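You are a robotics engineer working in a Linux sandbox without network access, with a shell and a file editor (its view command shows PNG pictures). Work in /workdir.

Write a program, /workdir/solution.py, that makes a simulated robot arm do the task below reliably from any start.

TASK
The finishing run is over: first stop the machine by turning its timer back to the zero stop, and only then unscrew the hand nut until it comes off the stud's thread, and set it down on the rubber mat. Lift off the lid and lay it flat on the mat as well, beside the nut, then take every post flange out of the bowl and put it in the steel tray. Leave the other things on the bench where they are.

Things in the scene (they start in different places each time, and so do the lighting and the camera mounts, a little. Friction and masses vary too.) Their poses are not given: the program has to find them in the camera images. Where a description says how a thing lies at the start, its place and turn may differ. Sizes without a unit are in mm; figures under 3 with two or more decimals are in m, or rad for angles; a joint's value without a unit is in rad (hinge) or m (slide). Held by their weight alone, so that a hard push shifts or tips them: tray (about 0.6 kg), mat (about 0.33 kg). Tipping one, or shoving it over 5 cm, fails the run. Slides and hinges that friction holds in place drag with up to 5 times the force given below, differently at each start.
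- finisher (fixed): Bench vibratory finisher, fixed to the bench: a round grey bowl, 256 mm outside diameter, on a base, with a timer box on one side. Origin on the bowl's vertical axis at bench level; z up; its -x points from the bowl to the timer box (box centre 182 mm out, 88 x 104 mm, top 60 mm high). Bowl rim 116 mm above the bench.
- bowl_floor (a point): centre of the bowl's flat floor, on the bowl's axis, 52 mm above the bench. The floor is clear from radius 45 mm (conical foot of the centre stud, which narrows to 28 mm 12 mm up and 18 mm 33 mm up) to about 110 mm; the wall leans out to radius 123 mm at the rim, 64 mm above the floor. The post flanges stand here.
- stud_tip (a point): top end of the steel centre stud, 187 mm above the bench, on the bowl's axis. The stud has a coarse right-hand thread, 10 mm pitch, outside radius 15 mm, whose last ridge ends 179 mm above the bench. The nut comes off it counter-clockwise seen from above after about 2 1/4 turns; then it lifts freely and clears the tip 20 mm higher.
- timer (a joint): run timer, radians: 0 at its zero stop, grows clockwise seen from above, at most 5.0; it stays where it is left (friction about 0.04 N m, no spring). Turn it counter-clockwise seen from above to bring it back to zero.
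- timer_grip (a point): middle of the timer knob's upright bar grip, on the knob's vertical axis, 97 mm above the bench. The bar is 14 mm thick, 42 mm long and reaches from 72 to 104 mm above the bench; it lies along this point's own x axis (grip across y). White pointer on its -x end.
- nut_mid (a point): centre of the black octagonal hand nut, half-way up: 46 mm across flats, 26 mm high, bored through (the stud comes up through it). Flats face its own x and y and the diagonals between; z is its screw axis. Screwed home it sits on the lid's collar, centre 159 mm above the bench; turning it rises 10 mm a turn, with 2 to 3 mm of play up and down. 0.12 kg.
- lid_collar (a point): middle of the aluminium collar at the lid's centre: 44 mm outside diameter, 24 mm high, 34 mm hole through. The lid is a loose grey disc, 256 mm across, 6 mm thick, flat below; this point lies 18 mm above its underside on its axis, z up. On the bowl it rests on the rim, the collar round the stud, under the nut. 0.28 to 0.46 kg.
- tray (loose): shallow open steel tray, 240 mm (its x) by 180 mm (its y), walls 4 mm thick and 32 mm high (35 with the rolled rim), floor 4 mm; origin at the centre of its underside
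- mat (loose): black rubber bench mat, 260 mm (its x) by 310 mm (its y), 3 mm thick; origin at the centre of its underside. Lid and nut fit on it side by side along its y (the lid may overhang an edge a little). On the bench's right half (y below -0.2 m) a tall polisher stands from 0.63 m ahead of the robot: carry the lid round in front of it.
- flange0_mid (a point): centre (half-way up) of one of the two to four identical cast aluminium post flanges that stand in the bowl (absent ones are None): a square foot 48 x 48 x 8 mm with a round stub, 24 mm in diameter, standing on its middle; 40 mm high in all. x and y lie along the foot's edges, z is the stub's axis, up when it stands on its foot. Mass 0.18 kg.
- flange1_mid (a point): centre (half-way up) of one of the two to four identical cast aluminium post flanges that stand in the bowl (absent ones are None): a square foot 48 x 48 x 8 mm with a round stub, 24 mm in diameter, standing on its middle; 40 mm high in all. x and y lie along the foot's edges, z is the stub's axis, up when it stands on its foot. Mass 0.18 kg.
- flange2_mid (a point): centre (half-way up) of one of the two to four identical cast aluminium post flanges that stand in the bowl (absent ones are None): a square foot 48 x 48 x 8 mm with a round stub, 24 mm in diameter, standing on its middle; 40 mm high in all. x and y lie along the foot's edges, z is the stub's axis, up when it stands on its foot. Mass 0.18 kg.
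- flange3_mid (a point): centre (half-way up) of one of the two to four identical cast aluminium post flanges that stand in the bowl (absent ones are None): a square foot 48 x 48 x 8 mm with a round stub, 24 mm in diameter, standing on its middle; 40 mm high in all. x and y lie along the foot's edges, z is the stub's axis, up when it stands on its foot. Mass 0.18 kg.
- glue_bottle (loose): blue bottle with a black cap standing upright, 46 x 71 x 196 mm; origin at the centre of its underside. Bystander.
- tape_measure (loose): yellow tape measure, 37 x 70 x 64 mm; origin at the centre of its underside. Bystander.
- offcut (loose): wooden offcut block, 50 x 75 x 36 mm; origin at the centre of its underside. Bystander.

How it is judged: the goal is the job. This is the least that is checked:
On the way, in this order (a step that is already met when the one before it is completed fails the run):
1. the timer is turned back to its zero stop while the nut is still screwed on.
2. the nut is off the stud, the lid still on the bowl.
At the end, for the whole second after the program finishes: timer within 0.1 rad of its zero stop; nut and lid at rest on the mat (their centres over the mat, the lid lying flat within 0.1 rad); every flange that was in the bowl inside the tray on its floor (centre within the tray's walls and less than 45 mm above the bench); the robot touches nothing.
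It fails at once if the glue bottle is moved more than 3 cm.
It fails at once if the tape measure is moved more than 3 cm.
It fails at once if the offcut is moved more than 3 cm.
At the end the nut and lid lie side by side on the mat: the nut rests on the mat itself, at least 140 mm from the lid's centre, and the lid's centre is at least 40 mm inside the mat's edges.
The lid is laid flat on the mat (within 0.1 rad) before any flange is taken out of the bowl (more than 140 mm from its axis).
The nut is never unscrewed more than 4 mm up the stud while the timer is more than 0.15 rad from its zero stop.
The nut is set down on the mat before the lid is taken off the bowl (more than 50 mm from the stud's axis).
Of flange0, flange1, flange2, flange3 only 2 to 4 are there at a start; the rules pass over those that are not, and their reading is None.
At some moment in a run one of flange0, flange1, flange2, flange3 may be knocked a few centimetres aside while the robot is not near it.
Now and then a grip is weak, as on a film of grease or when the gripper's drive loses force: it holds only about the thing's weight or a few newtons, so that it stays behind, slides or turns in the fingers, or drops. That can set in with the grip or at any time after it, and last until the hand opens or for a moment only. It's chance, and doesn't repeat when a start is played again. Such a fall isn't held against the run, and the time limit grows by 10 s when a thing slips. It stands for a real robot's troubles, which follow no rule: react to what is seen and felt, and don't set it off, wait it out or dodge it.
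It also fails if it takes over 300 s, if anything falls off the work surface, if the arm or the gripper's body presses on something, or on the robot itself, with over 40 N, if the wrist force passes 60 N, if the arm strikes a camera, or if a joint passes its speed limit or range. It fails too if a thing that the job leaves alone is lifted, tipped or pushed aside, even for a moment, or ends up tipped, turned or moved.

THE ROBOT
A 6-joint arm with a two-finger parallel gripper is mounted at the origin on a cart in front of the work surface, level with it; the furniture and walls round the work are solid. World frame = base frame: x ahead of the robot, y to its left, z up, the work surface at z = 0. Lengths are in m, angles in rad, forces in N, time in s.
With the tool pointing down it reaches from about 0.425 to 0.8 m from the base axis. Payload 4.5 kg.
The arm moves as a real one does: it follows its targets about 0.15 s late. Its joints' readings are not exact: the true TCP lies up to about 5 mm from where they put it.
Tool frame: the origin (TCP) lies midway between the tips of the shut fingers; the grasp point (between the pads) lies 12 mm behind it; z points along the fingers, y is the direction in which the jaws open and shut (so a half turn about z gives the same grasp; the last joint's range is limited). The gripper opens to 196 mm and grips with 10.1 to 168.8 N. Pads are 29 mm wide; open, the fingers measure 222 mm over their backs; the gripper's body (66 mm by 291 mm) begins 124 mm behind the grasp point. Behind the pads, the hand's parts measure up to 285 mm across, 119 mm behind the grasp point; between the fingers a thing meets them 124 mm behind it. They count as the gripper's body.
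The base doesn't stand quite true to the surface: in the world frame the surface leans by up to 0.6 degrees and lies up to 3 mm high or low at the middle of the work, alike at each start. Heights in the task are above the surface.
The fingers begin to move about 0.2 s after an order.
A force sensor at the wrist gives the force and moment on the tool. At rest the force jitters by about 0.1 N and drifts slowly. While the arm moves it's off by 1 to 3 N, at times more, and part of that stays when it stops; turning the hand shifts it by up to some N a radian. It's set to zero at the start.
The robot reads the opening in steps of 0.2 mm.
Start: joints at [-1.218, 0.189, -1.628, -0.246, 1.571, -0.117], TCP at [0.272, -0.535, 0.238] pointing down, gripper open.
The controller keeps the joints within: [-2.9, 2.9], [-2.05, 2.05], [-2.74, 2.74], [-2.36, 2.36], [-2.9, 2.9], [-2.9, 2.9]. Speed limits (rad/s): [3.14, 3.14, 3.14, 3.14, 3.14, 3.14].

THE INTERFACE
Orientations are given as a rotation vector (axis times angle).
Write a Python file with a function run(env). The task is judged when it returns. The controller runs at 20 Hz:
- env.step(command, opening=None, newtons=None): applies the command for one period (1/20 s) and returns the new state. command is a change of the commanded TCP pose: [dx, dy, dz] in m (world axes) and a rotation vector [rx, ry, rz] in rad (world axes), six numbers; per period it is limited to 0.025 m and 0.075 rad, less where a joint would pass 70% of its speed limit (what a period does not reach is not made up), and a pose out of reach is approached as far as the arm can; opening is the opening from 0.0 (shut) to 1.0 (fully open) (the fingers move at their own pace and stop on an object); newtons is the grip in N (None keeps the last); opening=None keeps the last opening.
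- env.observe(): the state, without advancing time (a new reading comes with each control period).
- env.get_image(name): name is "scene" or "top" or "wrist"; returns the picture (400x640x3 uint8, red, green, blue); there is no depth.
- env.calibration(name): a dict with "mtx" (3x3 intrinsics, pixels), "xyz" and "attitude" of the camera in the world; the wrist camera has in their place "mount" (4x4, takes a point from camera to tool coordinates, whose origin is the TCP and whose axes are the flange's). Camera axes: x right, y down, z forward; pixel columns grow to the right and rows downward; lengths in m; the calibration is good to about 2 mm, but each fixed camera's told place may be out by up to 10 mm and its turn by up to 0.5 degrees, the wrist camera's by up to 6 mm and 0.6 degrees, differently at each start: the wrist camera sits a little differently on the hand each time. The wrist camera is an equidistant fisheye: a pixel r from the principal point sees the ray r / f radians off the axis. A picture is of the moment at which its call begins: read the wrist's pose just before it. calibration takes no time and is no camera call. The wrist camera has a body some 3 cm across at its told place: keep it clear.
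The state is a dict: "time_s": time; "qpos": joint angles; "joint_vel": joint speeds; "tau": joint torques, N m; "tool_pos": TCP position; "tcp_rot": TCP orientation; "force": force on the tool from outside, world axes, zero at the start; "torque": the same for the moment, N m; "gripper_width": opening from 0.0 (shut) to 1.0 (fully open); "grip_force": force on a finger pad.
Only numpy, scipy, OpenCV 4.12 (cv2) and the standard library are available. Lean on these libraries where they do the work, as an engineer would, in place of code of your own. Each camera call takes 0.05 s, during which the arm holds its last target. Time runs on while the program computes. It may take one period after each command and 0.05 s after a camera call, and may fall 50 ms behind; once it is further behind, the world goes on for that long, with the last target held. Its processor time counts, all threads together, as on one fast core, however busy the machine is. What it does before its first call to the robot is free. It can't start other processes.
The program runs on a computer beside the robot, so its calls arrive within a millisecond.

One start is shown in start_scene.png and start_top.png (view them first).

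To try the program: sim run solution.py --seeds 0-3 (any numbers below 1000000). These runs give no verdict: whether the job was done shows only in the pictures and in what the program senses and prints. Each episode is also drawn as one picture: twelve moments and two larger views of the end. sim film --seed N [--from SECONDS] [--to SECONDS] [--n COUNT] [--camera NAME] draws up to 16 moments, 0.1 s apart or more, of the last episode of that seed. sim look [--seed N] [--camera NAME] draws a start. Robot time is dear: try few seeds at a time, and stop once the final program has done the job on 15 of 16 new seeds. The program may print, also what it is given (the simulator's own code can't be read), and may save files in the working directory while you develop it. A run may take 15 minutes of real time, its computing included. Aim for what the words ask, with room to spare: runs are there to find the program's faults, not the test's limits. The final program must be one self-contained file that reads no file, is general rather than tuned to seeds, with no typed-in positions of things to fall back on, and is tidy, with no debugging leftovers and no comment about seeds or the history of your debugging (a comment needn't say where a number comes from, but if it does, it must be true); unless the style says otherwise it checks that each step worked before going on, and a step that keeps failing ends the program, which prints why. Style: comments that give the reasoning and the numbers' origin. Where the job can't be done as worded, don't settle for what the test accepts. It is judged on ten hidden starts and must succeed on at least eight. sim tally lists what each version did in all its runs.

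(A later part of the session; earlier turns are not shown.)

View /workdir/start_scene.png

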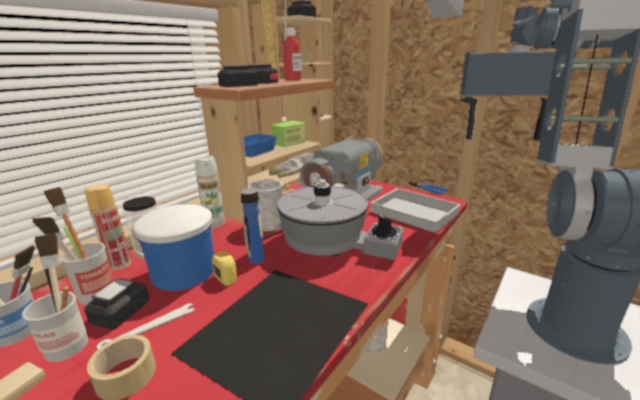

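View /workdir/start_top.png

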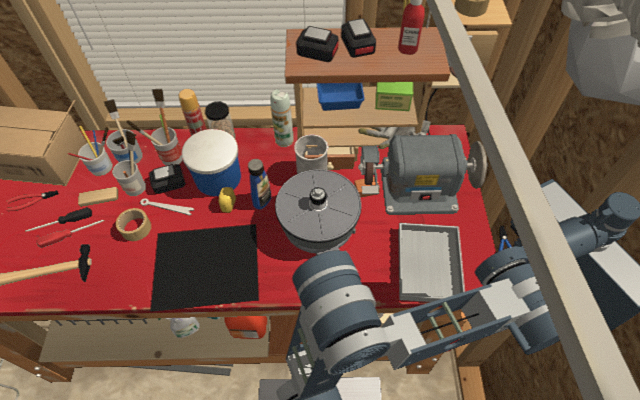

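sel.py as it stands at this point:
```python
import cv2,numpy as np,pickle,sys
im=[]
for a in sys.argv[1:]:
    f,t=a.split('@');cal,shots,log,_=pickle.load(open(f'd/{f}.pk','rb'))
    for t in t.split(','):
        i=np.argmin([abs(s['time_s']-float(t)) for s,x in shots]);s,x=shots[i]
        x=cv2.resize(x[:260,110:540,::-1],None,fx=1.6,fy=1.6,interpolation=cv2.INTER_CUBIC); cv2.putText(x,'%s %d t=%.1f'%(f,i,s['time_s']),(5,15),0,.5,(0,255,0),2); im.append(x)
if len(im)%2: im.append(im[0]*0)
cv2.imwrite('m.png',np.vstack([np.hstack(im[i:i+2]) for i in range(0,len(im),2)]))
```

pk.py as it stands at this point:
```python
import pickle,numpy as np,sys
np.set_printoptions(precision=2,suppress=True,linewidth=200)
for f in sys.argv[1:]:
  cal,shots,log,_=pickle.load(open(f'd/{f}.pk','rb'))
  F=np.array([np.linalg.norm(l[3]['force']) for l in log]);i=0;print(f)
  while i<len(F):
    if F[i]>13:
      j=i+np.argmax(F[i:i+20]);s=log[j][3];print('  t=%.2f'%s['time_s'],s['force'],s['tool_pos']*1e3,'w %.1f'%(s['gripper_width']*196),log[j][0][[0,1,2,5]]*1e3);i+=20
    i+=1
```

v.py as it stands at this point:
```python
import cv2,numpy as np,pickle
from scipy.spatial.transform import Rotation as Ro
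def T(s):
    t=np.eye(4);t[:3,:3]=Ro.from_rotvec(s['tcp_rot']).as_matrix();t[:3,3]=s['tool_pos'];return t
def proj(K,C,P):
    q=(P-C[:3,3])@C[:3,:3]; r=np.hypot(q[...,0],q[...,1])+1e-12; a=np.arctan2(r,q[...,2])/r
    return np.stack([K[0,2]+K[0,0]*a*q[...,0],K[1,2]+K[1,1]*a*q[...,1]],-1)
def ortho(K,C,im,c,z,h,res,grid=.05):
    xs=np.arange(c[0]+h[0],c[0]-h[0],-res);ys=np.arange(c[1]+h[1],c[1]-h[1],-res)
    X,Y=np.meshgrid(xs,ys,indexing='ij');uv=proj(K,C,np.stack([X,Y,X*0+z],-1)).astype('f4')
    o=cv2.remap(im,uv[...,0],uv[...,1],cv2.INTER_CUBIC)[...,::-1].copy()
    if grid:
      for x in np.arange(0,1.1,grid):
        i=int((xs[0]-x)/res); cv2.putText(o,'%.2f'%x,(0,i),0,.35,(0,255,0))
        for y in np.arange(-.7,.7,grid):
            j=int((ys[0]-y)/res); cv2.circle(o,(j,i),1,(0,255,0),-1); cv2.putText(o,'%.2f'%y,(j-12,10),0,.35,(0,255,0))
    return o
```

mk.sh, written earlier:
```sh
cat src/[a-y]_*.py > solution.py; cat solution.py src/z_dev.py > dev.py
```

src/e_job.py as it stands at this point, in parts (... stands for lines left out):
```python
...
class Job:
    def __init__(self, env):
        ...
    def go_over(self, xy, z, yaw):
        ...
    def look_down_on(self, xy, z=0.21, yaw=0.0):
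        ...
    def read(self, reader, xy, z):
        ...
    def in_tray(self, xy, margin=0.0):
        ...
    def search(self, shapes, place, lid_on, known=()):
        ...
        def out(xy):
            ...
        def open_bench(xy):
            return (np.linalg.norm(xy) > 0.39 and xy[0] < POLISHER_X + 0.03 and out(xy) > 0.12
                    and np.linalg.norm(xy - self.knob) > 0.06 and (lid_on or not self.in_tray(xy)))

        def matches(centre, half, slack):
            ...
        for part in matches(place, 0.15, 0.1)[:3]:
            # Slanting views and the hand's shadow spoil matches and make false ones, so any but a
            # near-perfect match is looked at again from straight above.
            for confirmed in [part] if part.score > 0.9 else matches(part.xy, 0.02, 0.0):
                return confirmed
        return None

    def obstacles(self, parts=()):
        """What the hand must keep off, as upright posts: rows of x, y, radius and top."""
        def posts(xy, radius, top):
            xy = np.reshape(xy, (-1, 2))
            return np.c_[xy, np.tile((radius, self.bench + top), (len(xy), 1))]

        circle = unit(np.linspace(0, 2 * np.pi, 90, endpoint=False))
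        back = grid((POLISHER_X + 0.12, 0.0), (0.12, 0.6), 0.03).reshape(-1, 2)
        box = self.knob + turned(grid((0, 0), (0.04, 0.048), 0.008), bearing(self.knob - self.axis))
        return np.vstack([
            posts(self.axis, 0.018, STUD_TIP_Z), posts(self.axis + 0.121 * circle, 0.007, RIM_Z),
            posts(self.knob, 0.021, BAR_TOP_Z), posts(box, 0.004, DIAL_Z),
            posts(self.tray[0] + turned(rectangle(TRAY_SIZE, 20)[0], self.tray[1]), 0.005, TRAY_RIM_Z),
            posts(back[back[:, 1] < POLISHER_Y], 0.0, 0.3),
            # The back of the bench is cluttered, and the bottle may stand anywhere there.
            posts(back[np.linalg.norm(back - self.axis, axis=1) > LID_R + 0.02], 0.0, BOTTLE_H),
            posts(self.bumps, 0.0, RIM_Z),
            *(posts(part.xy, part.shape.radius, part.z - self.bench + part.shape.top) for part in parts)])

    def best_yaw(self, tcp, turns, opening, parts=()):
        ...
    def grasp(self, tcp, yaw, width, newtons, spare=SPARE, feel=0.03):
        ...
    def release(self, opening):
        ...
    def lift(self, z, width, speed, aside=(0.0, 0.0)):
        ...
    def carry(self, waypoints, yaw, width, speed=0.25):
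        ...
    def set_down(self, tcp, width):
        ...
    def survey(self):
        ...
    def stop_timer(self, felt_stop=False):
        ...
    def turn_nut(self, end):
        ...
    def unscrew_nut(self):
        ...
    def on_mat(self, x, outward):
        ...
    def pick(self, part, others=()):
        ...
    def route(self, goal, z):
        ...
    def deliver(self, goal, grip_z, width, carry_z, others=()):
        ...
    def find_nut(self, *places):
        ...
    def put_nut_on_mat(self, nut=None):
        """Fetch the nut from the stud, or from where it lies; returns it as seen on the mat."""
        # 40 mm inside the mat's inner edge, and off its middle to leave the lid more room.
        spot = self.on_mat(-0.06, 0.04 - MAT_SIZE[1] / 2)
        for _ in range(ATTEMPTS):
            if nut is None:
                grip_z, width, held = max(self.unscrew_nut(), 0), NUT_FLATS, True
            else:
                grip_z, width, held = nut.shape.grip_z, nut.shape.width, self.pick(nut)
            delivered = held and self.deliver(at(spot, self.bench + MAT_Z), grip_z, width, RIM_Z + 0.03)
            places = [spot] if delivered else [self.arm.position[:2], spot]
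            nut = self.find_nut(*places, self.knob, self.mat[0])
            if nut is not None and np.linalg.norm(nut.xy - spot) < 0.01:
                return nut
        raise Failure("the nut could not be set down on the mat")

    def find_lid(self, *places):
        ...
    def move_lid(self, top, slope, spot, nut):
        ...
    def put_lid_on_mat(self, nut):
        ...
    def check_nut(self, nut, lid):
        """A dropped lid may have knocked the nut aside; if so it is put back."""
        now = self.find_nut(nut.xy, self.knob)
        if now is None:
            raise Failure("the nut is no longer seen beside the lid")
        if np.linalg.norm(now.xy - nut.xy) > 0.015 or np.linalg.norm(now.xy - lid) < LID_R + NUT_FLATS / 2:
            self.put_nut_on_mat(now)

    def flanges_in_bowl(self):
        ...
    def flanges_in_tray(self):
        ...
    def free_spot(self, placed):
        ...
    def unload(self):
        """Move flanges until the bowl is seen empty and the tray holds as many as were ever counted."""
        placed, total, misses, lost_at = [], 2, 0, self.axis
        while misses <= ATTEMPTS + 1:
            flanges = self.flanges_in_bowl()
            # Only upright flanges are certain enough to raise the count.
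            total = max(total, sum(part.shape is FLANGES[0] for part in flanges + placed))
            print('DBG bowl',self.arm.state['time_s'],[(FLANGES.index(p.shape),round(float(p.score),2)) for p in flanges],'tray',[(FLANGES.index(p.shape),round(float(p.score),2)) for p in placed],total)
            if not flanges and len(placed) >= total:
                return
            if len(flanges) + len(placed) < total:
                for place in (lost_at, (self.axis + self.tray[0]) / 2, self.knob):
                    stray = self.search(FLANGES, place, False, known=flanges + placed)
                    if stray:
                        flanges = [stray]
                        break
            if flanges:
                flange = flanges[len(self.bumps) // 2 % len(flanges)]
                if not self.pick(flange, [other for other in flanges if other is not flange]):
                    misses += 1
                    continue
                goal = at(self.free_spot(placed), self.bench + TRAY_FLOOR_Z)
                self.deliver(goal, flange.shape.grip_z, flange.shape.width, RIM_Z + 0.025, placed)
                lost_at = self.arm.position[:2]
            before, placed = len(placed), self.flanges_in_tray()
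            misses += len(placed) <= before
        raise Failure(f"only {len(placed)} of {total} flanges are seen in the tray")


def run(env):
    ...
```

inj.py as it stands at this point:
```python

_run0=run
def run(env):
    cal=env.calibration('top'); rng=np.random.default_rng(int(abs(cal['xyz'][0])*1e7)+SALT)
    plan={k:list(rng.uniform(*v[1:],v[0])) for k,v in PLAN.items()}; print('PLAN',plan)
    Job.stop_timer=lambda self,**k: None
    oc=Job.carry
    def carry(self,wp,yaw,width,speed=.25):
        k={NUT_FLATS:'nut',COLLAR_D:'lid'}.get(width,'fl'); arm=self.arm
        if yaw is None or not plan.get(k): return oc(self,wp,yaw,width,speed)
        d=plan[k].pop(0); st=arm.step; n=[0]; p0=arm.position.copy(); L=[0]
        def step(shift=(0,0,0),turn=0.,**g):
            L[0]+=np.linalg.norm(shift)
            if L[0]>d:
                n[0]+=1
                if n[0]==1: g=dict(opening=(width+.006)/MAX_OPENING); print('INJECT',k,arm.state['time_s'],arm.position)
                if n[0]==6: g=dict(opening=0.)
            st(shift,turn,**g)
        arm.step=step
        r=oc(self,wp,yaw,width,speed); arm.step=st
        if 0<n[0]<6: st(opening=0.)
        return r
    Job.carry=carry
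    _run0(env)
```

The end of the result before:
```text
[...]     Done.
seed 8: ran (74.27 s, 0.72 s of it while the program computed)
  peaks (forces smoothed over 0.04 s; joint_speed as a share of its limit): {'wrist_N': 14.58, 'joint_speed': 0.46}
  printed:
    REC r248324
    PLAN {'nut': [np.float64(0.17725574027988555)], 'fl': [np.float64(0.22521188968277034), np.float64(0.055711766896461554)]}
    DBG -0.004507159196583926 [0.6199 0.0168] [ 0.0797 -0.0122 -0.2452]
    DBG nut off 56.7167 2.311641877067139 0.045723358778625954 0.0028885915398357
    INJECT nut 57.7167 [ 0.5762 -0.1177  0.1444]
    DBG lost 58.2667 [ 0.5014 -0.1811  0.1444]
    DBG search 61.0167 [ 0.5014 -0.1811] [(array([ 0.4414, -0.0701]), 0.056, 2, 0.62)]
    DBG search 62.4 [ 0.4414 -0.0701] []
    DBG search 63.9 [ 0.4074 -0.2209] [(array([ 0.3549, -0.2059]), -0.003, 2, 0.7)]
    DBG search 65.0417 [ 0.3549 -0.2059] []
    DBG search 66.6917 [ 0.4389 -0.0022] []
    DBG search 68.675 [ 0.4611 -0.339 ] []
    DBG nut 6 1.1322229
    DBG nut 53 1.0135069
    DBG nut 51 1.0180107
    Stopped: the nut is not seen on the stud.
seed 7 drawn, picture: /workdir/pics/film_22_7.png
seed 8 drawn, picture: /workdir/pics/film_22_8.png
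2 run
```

```bash
cd /workdir; python3 sel.py r248324@61,63.9,66.7,70.5; sim film --seed 8 --from 57.6 --to 59.2 --n 12
```

View /workdir/m.png

```text
picture: /workdir/pics/part_0_8.png
```

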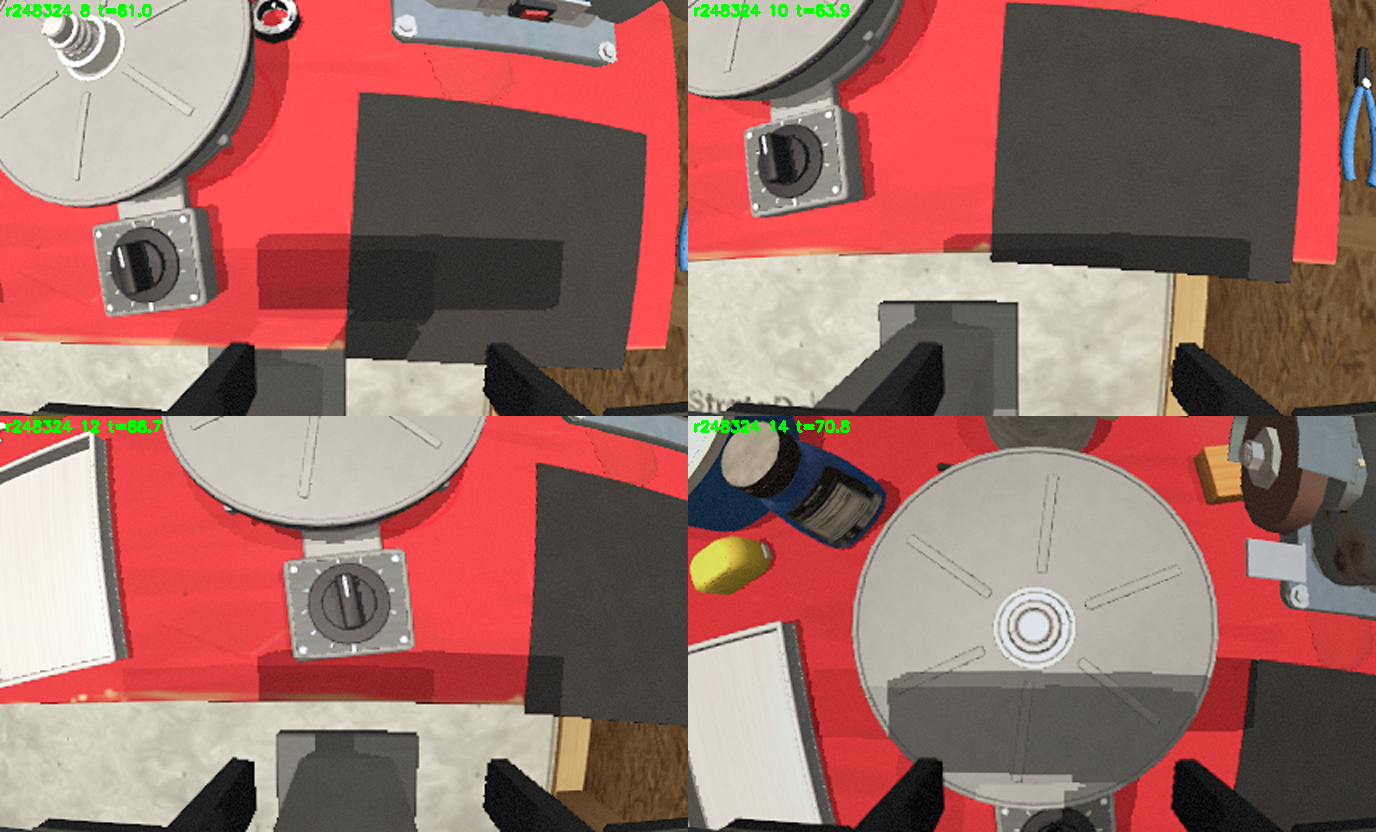

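```bash
cd /workdir; python3 - <<'E'
s=open('src/e_job.py').read()
s=s.replace("xy[0] < POLISHER_X + 0.03 and out(xy) > 0.12","xy[0] < self.axis[0] + 0.1 and out(xy) > 0.12")
s=s.replace("nut = self.find_nut(*places, self.knob, self.mat[0])","nut = self.find_nut(*places, *self.landing_places(self.mat[0]))")
s=s.replace("now = self.find_nut(nut.xy, self.knob)","now = self.find_nut(nut.xy, *self.landing_places(self.mat[0]))")
s=s.replace("for place in (lost_at, (self.axis + self.tray[0]) / 2, self.knob):","for place in (lost_at, *self.landing_places(self.tray[0])):")
s=s.replace('''    def obstacles(''','''    def landing_places(self, goal):
        """Places whose surroundings cover where a part dropped on its way to goal can roll, likeliest first."""
        flank = np.array([-0.02, 0.18 * np.sign(goal[1] - self.axis[1])])
        return self.axis + flank, self.knob, goal, self.axis + flank * (1, -1)

    def obstacles(''')
open('src/e_job.py','w').write(s)
s=open('inj.py').read()
s=s.replace("if L[0]>d:","if n[0] or (np.linalg.norm(arm.position[:2]-self.axis) if k=='fl' else L[0])>d:")
open('inj.py','w').write(s)
E
. ./f.sh; sh mk.sh; mkinj 1 "{'lid':(1,.03,.3),'fl':(2,.078,.125)}"; sim run dev2.py --seeds 5,8,10 | grep -v 'stroke\|DBG dial\|DBG mat\|DBG tray\|DBG nut 9\|lid fits' | cut -c1-240
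```

```text
seed 5: ran (205.32 s, 10.02 s of it while the program computed)
  peaks (forces smoothed over 0.04 s; joint_speed as a share of its limit): {'wrist_N': 20.79, 'joint_speed': 0.5}
  printed:
    REC r652242
    PLAN {'lid': [np.float64(0.2266699858369961)], 'fl': [np.float64(0.0835449306719357), np.float64(0.08423386700815252)]}
    DBG -0.004552375407061021 [0.6219 0.0203] [ 0.0747 -0.0144 -0.2485]
    DBG nut off 58.85 2.696971911396771 0.045723358778625954 -0.0003912676813145888
    DBG set down 64.6 0.005091491926083943 0.045723358778625954
    DBG search 67.25 [ 0.4069 -0.2046] [(array([ 0.4084, -0.2046]), -0.003, 0, 0.98), (array([ 0.3664, -0.1821]), -0.003, 2, 0.66), (array([ 0.3589, -0.2841]), -0.003, 2, 0.63)]
    INJECT lid 76.2667 [ 0.4817 -0.1436  0.2134]
    DBG lost 76.8167 [ 0.4668 -0.277   0.2134]
    DBG lid 80.3167 (array([ 0.5055, -0.1946,  0.0475]), array([0.1569, 0.0045])) [ 0.4566 -0.3681]
    DBG lift failed 87.9833 [ 0.     -0.0002  0.0763] 0.042484620865139947 32.85687640251126 [ 0.1472 -2.6481 -2.6653 -0.5379  0.004  -0.0248]
    DBG lid 91.8333 (array([ 0.5016, -0.2025,  0.0458]), array([ 0.1575, -0.0121])) [ 0.4566 -0.3681]
    DBG set down 108.1333 0.0002857963618880417 0.042484620865139947
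    DBG lid 111.9333 (array([ 0.461 , -0.3634,  0.0307]), array([ 0.0068, -0.0074])) [ 0.4566 -0.3681]
    DBG search 114.025 [ 0.4084 -0.2046] [(array([ 0.4189, -0.1956]), -0.003, 0, 0.98), (array([ 0.4549, -0.3546]), -0.003, 2, 0.66)]
    DBG bowl 115.9667 [(0, 0.93), (0, 0.91)] tray [] 2
    DBG pick 115.9667 [ 0.6669 -0.0517] 0.047447624592938976 0.9291091 -1.0471975511965974 0.008012339468484009 [0. 0.]
    INJECT fl 122.7833 [ 0.6669 -0.0517  0.1602]
    DBG lost 123.3333 [0.693  0.0428 0.1584]
    DBG bowl 128.5417 [(0, 0.92), (0, 0.87)] tray [] 2
    DBG pick 128.5417 [ 0.5529 -0.0202] 0.047447624592938976 0.9219067 0.5235987755982987 0.00899999999999998 [0. 0.]
    DBG grasp failed 133.9583 [0. 0. 0.] 0.023814249363867685 4.41455103456974
    DBG bowl 136.6083 [(0, 0.92), (0, 0.88)] tray [] 2
    DBG pick 136.6083 [ 0.5529 -0.0202] 0.047447624592938976 0.92021096 0.5235987755982987 0.00899999999999998 [0. 0.]
    INJECT fl 143.725 [0.5722 0.0974 0.1584]
    DBG lost 144.275 [0.5469 0.226  0.1584]
    DBG bowl 149.0 [(0, 0.88)] tray [] 2
    DBG search 150.8167 [0.5469 0.226 ] [(array([0.4689, 0.208 ]), -0.003, 3, 0.95), (array([0.5094, 0.127 ]), -0.003, 4, 0.63), (array([0.4824, 0.0925]), 0.056, 3, 0.58), (array([0.4314, 0.127 ]), -0.003, 0, 0.41)]
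    DBG pick 150.8167 [0.4689 0.208 ] -0.003052375407061021 0.95244 0.13089969389957457 -0.003522429328213044 [0. 0.]
    DBG grasp failed 160.7083 [0.     0.     0.0079] 0.05791625445292622 4.090793282375671
    DBG bowl 163.2583 [(0, 0.88)] tray [] 2
    DBG search 165.075 [0.5469 0.226 ] [(array([0.4704, 0.208 ]), -0.003, 3, 0.95), (array([0.5079, 0.1285]), -0.003, 4, 0.61)]
    DBG pick 165.075 [0.4704 0.208 ] -0.003052375407061021 0.948288 0.13089969389957457 -0.003718218616543121 [0. 0.]
    DBG grasp failed 174.9833 [0.     0.     0.0079] 0.05791625445292622 4.117987115168944
    DBG bowl 177.5333 [(0, 0.88)] tray [] 2
    DBG search 179.3417 [0.5469 0.226 ] [(array([0.4704, 0.208 ]), -0.003, 3, 0.95), (array([0.5079, 0.127 ]), -0.003, 4, 0.58), (array([0.5754, 0.232 ]), -0.003, 3, 0.56)]
    DBG pick 179.3417 [0.4704 0.208 ] -0.003052375407061021 0.9501633 0.13089969389957457 -0.003718218616543121 [0. 0.]
    DBG grasp failed 189.2333 [0.     0.     0.0079] 0.05791625445292622 4.052395483595319
    DBG bowl 191.7833 [(0, 0.88)] tray [] 2
    DBG search 193.5917 [0.5469 0.226 ] [(array([0.4704, 0.208 ]), -0.003, 3, 0.95), (array([0.5079, 0.1285]), -0.003, 4, 0.6), (array([0.5439, 0.2245]), 0.03, 3, 0.57)]
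    DBG pick 193.5917 [0.4704 0.208 ] -0.003052375407061021 0.9534515 0.13089969389957457 -0.003718218616543121 [0. 0.]
    DBG grasp failed 203.35 [0.     0.     0.0079] 0.05791625445292622 4.020274338545278
    Stopped: only 0 of 2 flanges are seen in the tray.
seed 8: ran (182.88 s, 11.98 s of it while the program computed)
  peaks (forces smoothed over 0.04 s; joint_speed as a share of its limit): {'wrist_N': 23.26, 'joint_speed': 0.54}
  printed:
    REC r248324
    PLAN {'lid': [np.float64(0.2360793794257525)], 'fl': [np.float64(0.11741921751779835), np.float64(0.10682452056350886)]}
    DBG -0.004507159196583926 [0.6199 0.0168] [ 0.0797 -0.0122 -0.2452]
    DBG nut off 57.1 2.3100969789740566 0.045723358778625954 0.0027771830796713692
    DBG set down 62.9 0.005636147659713473 0.045723358778625954
    DBG search 65.6 [ 0.4074 -0.2209] [(array([ 0.4074, -0.2209]), -0.003, 0, 0.98), (array([ 0.3549, -0.2044]), -0.003, 2, 0.74), (array([ 0.4509, -0.0709]), 0.056, 2, 0.58)]
    INJECT lid 74.6583 [ 0.4819 -0.1545  0.2135]
    DBG lost 75.2083 [ 0.4681 -0.2909  0.2135]
    DBG lid 78.7083 (array([ 0.496 , -0.2168,  0.0474]), array([ 0.1566, -0.0146])) [ 0.4587 -0.3839]
    DBG set down 94.6667 0.0016329011434571307 0.042484620865139947
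    DBG lid 98.4167 (array([ 0.4651, -0.3819,  0.0319]), array([0.0063, 0.0028])) [ 0.4587 -0.3839]
    DBG search 100.525 [ 0.4074 -0.2209] [(array([ 0.4119, -0.2179]), -0.003, 0, 0.98), (array([ 0.3564, -0.2014]), -0.003, 2, 0.68), (array([ 0.4614, -0.3694]), -0.003, 2, 0.64), (array([ 0.3534, -0.2779]), -0.003, 2, 0.57)]
    DBG bowl 102.5167 [(0, 0.98), (0, 0.94), (0, 0.89)] tray [] 3
    DBG pick 102.5167 [ 0.5704 -0.0432] 0.04749284080341607 0.9767234 0.8726646259971651 0.00899999999999998 [0. 0.]
    INJECT fl 110.1417 [0.5697 0.1282 0.1585]
    DBG lost 110.6917 [0.5655 0.262  0.1585]
    DBG bowl 115.3083 [(0, 0.95), (0, 0.91)] tray [] 3
    DBG search 117.1667 [0.5655 0.262 ] [(array([0.57 , 0.193]), -0.003, 0, 0.98), (array([0.5445, 0.1255]), 0.111, 4, 0.64), (array([0.4335, 0.187 ]), -0.003, 0, 0.4)]
    DBG pick 117.1667 [0.57  0.193] -0.0030071591965839264 0.97655755 0.13089969389957457 0.01008218262131014 [0. 0.]
    DBG grasp failed 123.9667 [0. 0. 0.] 0.023814249363867685 4.414418935775757
    DBG bowl 126.7667 [(0, 0.94), (0, 0.91)] tray [] 3
    DBG search 128.625 [0.5655 0.262 ] [(array([0.57 , 0.193]), -0.003, 0, 0.97), (array([0.5445, 0.1255]), 0.111, 4, 0.62), (array([0.612 , 0.4045]), -0.003, 3, 0.57)]
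    DBG pick 128.625 [0.57  0.193] -0.0030071591965839264 0.96643776 0.13089969389957457 0.01008218262131014 [0. 0.]
    INJECT fl 137.0917 [0.57   0.193  0.1598]
    DBG lost 137.6417 [0.5664 0.2813 0.1585]
    DBG bowl 142.2583 [(0, 0.95), (0, 0.91)] tray [] 3
    DBG search 144.1667 [0.5664 0.2813] [(array([0.5679, 0.1448]), -0.003, 3, 0.92), (array([0.6129, 0.4058]), -0.003, 3, 0.58), (array([0.4254, 0.2018]), -0.003, 0, 0.47)]
    DBG pick 144.1667 [0.5679 0.1448] -0.0030071591965839264 0.9204899 0.9162978572970233 -0.0033691742808078604 [-0.0045 -0.0058]
    DBG grasp failed 151.9 [0.     0.     0.0506] 0.058106768447837145 2.5906766939442605
    DBG bowl 154.5 [(0, 0.94), (0, 0.91)] tray [] 3
    DBG search 156.3583 [0.5664 0.2813] [(array([0.5679, 0.1448]), -0.003, 3, 0.92), (array([0.6129, 0.4058]), -0.003, 3, 0.58), (array([0.4554, 0.2108]), -0.003, 0, 0.43)]
    DBG pick 156.3583 [0.5679 0.1448] -0.0030071591965839264 0.917677 0.9162978572970224 -0.003937536839258382 [0. 0.]
    DBG grasp failed 161.6667 [0.     0.     0.0897] 0.058106768447837145 1.2605560970769147
    DBG bowl 164.1167 [(0, 0.94), (0, 0.89)] tray [] 3
    DBG search 166.0 [0.5664 0.2813] [(array([0.5679, 0.1448]), -0.003, 3, 0.92), (array([0.6129, 0.4058]), -0.003, 3, 0.57), (array([0.4269, 0.2018]), -0.003, 0, 0.45)]
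    DBG pick 166.0 [0.5679 0.1448] -0.0030071591965839264 0.92042154 0.9162978572970224 -0.003937536839258382 [0. 0.]
    DBG grasp failed 171.2667 [0.     0.     0.0899] 0.05791625445292622 3.8288255009847205
    DBG bowl 173.7167 [(0, 0.93), (0, 0.91)] tray [] 3
    DBG search 175.6083 [0.5664 0.2813] [(array([0.5679, 0.1448]), -0.003, 3, 0.92), (array([0.6129, 0.4058]), -0.003, 3, 0.57)]
    DBG pick 175.6083 [0.5679 0.1448] -0.0030071591965839264 0.9199115 0.9162978572970224 -0.003937536839258382 [0. 0.]
    DBG grasp failed 180.9333 [0.     0.     0.0898] 0.058106768447837145 1.308577702511684
    Stopped: only 0 of 3 flanges are seen in the tray.
seed 10: stopped at 310.01 s: out of time (310.01 s, 45.42 s of it while the program computed)
  peaks (forces smoothed over 0.04 s; joint_speed as a share of its limit): {'wrist_N': 53.01, 'joint_speed': 0.56}
  printed:
    REC r253490
    PLAN {'lid': [np.float64(0.16645308725914496)], 'fl': [np.float64(0.0958271095650671), np.float64(0.10126543648625086)]}
    DBG -0.004554136127110864 [0.623  0.0193] [ 0.0822 -0.0108 -0.2492]
    DBG nut off 49.0833 2.630498072784541 0.045723358778625954 0.0005000000000000282
    DBG set down 54.9333 0.0052189125039318164 0.045723358778625954
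    DBG search 57.6333 [ 0.4027 -0.211 ] [(array([ 0.4042, -0.211 ]), -0.003, 0, 0.98), (array([ 0.3562, -0.283 ]), -0.003, 2, 0.63), (array([ 0.3622, -0.1885]), -0.003, 2, 0.61)]
    INJECT lid 66.4333 [ 0.4973 -0.0893  0.2135]
    DBG lost 66.9833 [ 0.4745 -0.2194  0.2134]
    DBG lid 70.5833 (array([ 0.4596, -0.2144,  0.0513]), array([0.165 , 0.0133])) [ 0.4588 -0.3725]
    DBG set down 87.9583 None 0.04210359287531806
    DBG lid 91.8083 (array([ 0.4667, -0.3718,  0.032 ]), array([ 0.0048, -0.0018])) [ 0.4588 -0.3725]
    DBG search 93.8667 [ 0.4042 -0.211 ] [(array([ 0.3982, -0.2095]), -0.003, 0, 0.97), (array([ 0.4642, -0.361 ]), -0.003, 2, 0.68), (array([ 0.3547, -0.2845]), -0.003, 2, 0.63), (array([ 0.3592, -0.187 ]), -0.003, 2, 0.63)]
    DBG bowl 95.8583 [(0, 0.98), (0, 0.81)] tray [] 2
    DBG pick 95.8583 [0.5675 0.0613] 0.047445863872889134 0.9752832 -1.0035643198967397 0.015403033281015353 [0. 0.]
    INJECT fl 103.0333 [0.5817 0.1066 0.1584]
    DBG lost 103.5833 [0.5685 0.2393 0.1584]
    DBG bowl 108.3583 [(0, 0.8)] tray [] 2
    DBG search 110.1583 [0.5685 0.2393] [(array([0.489 , 0.2348]), -0.003, 3, 0.93), (array([0.6945, 0.1928]), -0.003, 4, 0.65)]
    DBG pick 110.1583 [0.489  0.2348] -0.0030541361271108638 0.9324396 -1.3089969389957474 -0.0007016814629265071 [-0.0009  0.0035]
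    INJECT fl 123.6333 [0.4881 0.2384 0.1597]
    DBG lost 124.1833 [0.5249 0.29   0.1584]
    DBG bowl 129.1583 [(0, 0.81)] tray [] 2
    DBG search 131.125 [0.5249 0.29  ] [(array([0.4934, 0.215 ]), -0.003, 3, 0.93), (array([0.6539, 0.4145]), -0.003, 3, 0.57), (array([0.3989, 0.293 ]), -0.003, 3, 0.56)]
    DBG pick 131.125 [0.4934 0.215 ] -0.0030541361271108638 0.93274 1.4398966328953215 -0.009430657479100962 [0. 0.]
    DBG set down 150.1917 -6.631100870638229e-05 0.04724747073791349
    DBG bowl 155.2583 [(0, 0.8)] tray [] 2
    DBG search 157.3667 [0.5713 0.355 ] [(array([0.5683, 0.307 ]), 0.03, 4, 0.66), (array([0.4393, 0.286 ]), 0.03, 4, 0.62), (array([0.7048, 0.223 ]), -0.003, 4, 0.58), (array([0.6583, 0.421 ]), -0.003, 3, 0.57)]
    DBG search 159.8917 [0.5683 0.307 ] []
    DBG search 161.5083 [0.4393 0.286 ] []
    DBG search 163.5167 [0.7048 0.223 ] []
    DBG search 165.1833 [0.603  0.1993] [(array([0.699 , 0.2083]), -0.003, 3, 0.68)]
    DBG search 168.0417 [0.699  0.2083] []
    DBG search 170.2417 [ 0.4457 -0.0216] [(array([ 0.4172, -0.0486]), 0.056, 4, 0.57), (array([0.4307, 0.0114]), 0.056, 4, 0.56)]
    DBG search 172.7333 [ 0.4172 -0.0486] []
    DBG search 174.1917 [0.4307 0.0114] []
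    DBG search 176.45 [0.5054 0.3841] [(array([0.6524, 0.4231]), -0.003, 3, 0.6), (array([0.4004, 0.2821]), -0.003, 3, 0.57)]
    DBG search 179.4417 [0.6524 0.4231] []
    DBG search 181.5083 [0.4004 0.2821] []
    DBG search 184.0333 [ 0.603  -0.1607] [(array([ 0.7185, -0.1832]), -0.003, 0, 0.41)]
    DBG search 186.925 [ 0.7185 -0.1832] []
    DBG pick 186.925 [ 0.689  -0.0242] 0.047445863872889134 0.8044745 -0.5672320068981573 0.009000000000000008 [0. 0.]
    DBG set down 199.8 0.0018513864884270245 0.02305219338422392
    DBG bowl 204.9167 [] tray [(0, 0.8)] 2
    DBG search 207.0333 [0.5713 0.355 ] [(array([0.5698, 0.307 ]), 0.03, 4, 0.61), (array([0.4378, 0.286 ]), 0.03, 4, 0.59), (array([0.6583, 0.421 ]), -0.003, 3, 0.57), (array([0.4738, 0.295 ]), 0.03, 4, 0.56)]
    DBG search 209.55 [0.5698 0.307 ] []
    DBG search 211.1167 [0.4378 0.286 ] []
    DBG search 213.075 [0.6583 0.421 ] []
    DBG search 214.9917 [0.603  0.1993] [(array([0.699 , 0.2068]), -0.003, 3, 0.68), (array([0.5805, 0.2443]), -0.003, 4, 0.57)]
    DBG search 217.85 [0.699  0.2068] []
    DBG search 219.4667 [0.5805 0.2443] []
    DBG search 221.575 [ 0.4457 -0.0216] [(array([0.4292, 0.0114]), 0.056, 4, 0.59)]
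    DBG search 224.0417 [0.4292 0.0114] []
    DBG search 226.3083 [0.5054 0.3841] [(array([0.6524, 0.4231]), -0.003, 3, 0.59), (array([0.4934, 0.2881]), -0.003, 3, 0.59), (array([0.5654, 0.3106]), 0.03, 4, 0.57)]
    DBG search 229.275 [0.6524 0.4231] []
    DBG search 231.1333 [0.4934 0.2881] []
    DBG search 232.6 [0.5654 0.3106] []
    DBG search 235.0667 [ 0.603  -0.1607] []
    DBG bowl 241.2333 [] tray [(0, 0.8)] 2
    DBG search 243.3083 [0.5713 0.355 ] [(array([0.4393, 0.286 ]), 0.03, 4, 0.63), (array([0.5683, 0.307 ]), 0.03, 4, 0.62), (array([0.6853, 0.235 ]), -0.003, 4, 0.6), (array([0.6583, 0.421 ]), -0.003, 3, 0.58)]
    DBG search 246.2417 [0.4393 0.286 ] []
    DBG search 247.9083 [0.5683 0.307 ] []
    DBG search 249.5333 [0.6853 0.235 ] []
    DBG search 251.2 [0.603  0.1993] [(array([0.699 , 0.2068]), -0.003, 3, 0.68)]
    DBG search 254.0 [0.699  0.2068] []
    DBG search 256.2083 [ 0.4457 -0.0216] []
    DBG search 259.9083 [0.5054 0.3841] [(array([0.6539, 0.4246]), -0.003, 3, 0.6), (array([0.4919, 0.2881]), -0.003, 3, 0.59), (array([0.6359, 0.5296]), -0.003, 4, 0.58), (array([0.4064, 0.2881]), 0.03, 3, 0.57)]
    DBG search 262.875 [0.6539 0.4246] []
    DBG search 264.7667 [0.4919 0.2881] []
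    DBG search 266.8333 [0.6359 0.5296] []
    DBG search 269.9083 [ 0.603  -0.1607] [(array([ 0.7185, -0.1847]), -0.003, 0, 0.41)]
    DBG search 272.8083 [ 0.7185 -0.1847] []
    DBG bowl 277.9417 [] tray [(0, 0.81)] 2
    DBG search 280.05 [0.5713 0.355 ] [(array([0.4393, 0.286 ]), 0.03, 4, 0.62), (array([0.5698, 0.3025]), -0.003, 4, 0.6), (array([0.6583, 0.421 ]), -0.003, 3, 0.56)]
    DBG search 282.9833 [0.4393 0.286 ] []
    DBG search 284.575 [0.5698 0.3025] []
    DBG search 286.2667 [0.6583 0.421 ] []
    DBG search 288.175 [0.603  0.1993] [(array([0.6975, 0.2083]), -0.003, 3, 0.65)]
    DBG search 290.9333 [0.6975 0.2083] []
    DBG search 293.1583 [ 0.4457 -0.0216] [(array([ 0.4442, -0.0636]), 0.056, 4, 0.56)]
    DBG search 295.6667 [ 0.4442 -0.0636] []
    DBG search 298.125 [0.5054 0.3841] [(array([0.6524, 0.4231]), -0.003, 3, 0.6), (array([0.4004, 0.2806]), -0.003, 3, 0.59), (array([0.6359, 0.5296]), -0.003, 4, 0.59), (array([0.4919, 0.2881]), -0.003, 3, 0.57)]
    DBG search 301.0333 [0.6524 0.4231] []
    DBG search 303.0333 [0.4004 0.2806] []
    DBG search 305.2167 [0.6359 0.5296] []
    DBG search 308.25 [ 0.603  -0.1607] []
seed 5 drawn, picture: /workdir/pics/film_25_5.png
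seed 8 drawn, picture: /workdir/pics/film_25_8.png
seed 10 drawn, picture: /workdir/pics/film_25_10.png
3 run
```

```bash
cd /workdir; python3 sel.py r652242@150.8,165 r248324@144.1 r253490@110.1,131.1,153.5,202.8,207; python3 pk.py r253490
```

View /workdir/m.png

```text
r253490
  t=16.35 [-10.24  -0.02  11.59] [623.15  19.12 182.4 ] w 0.4 [0.   0.   3.45 0.  ]
  t=54.88 [-12.77  10.74  27.55] [ 403.04 -211.25    4.03] w 45.7 [0.   0.   3.67 0.  ]
  t=196.55 [ 9.33 -4.58 52.33] [582.64 358.39  60.76] w 23.1 [0. 0. 0. 0.]
```

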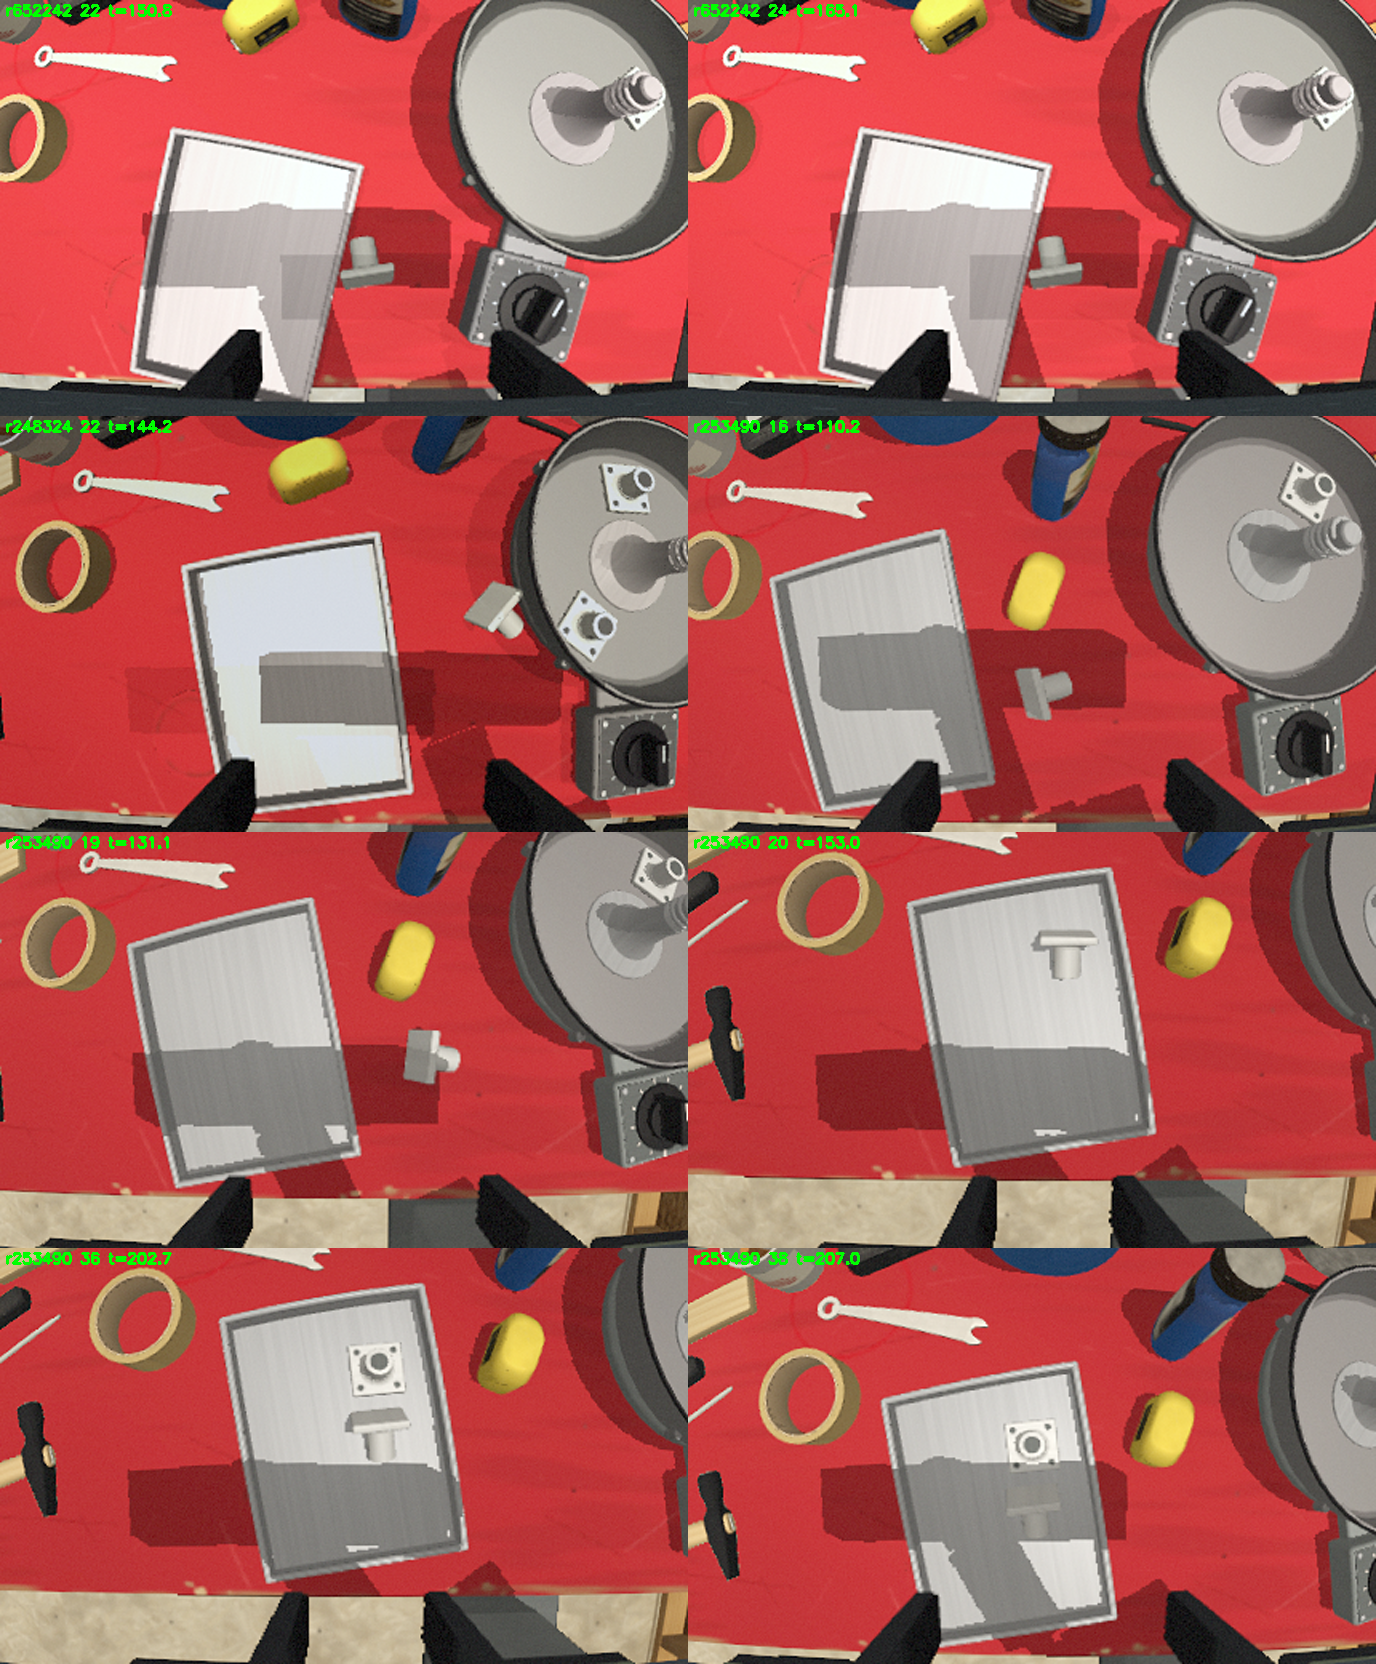

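```bash
cd /workdir; for s in $(seq 10 39); do sim look --seed $s --camera top; done | awk '{print $2}' > lst; python3 -c "
from v import *
cal=pickle.load(open('d/a14232.pk','rb'))[0]['top'];K=cal['mtx'];R=Ro.from_rotvec(cal['attitude']).as_matrix()
L=[]
for n,f in enumerate(open('lst').read().split()):
    im=cv2.imread(f)[120:330,140:470]; im=cv2.resize(im,None,fx=1.15,fy=1.15); cv2.putText(im,str(n+10),(3,15),0,.6,(0,255,0),2); L.append(im)
cv2.imwrite('m.png',np.vstack([np.hstack(L[i:i+5]) for i in range(0,30,5)]))"
```

View /workdir/m.png

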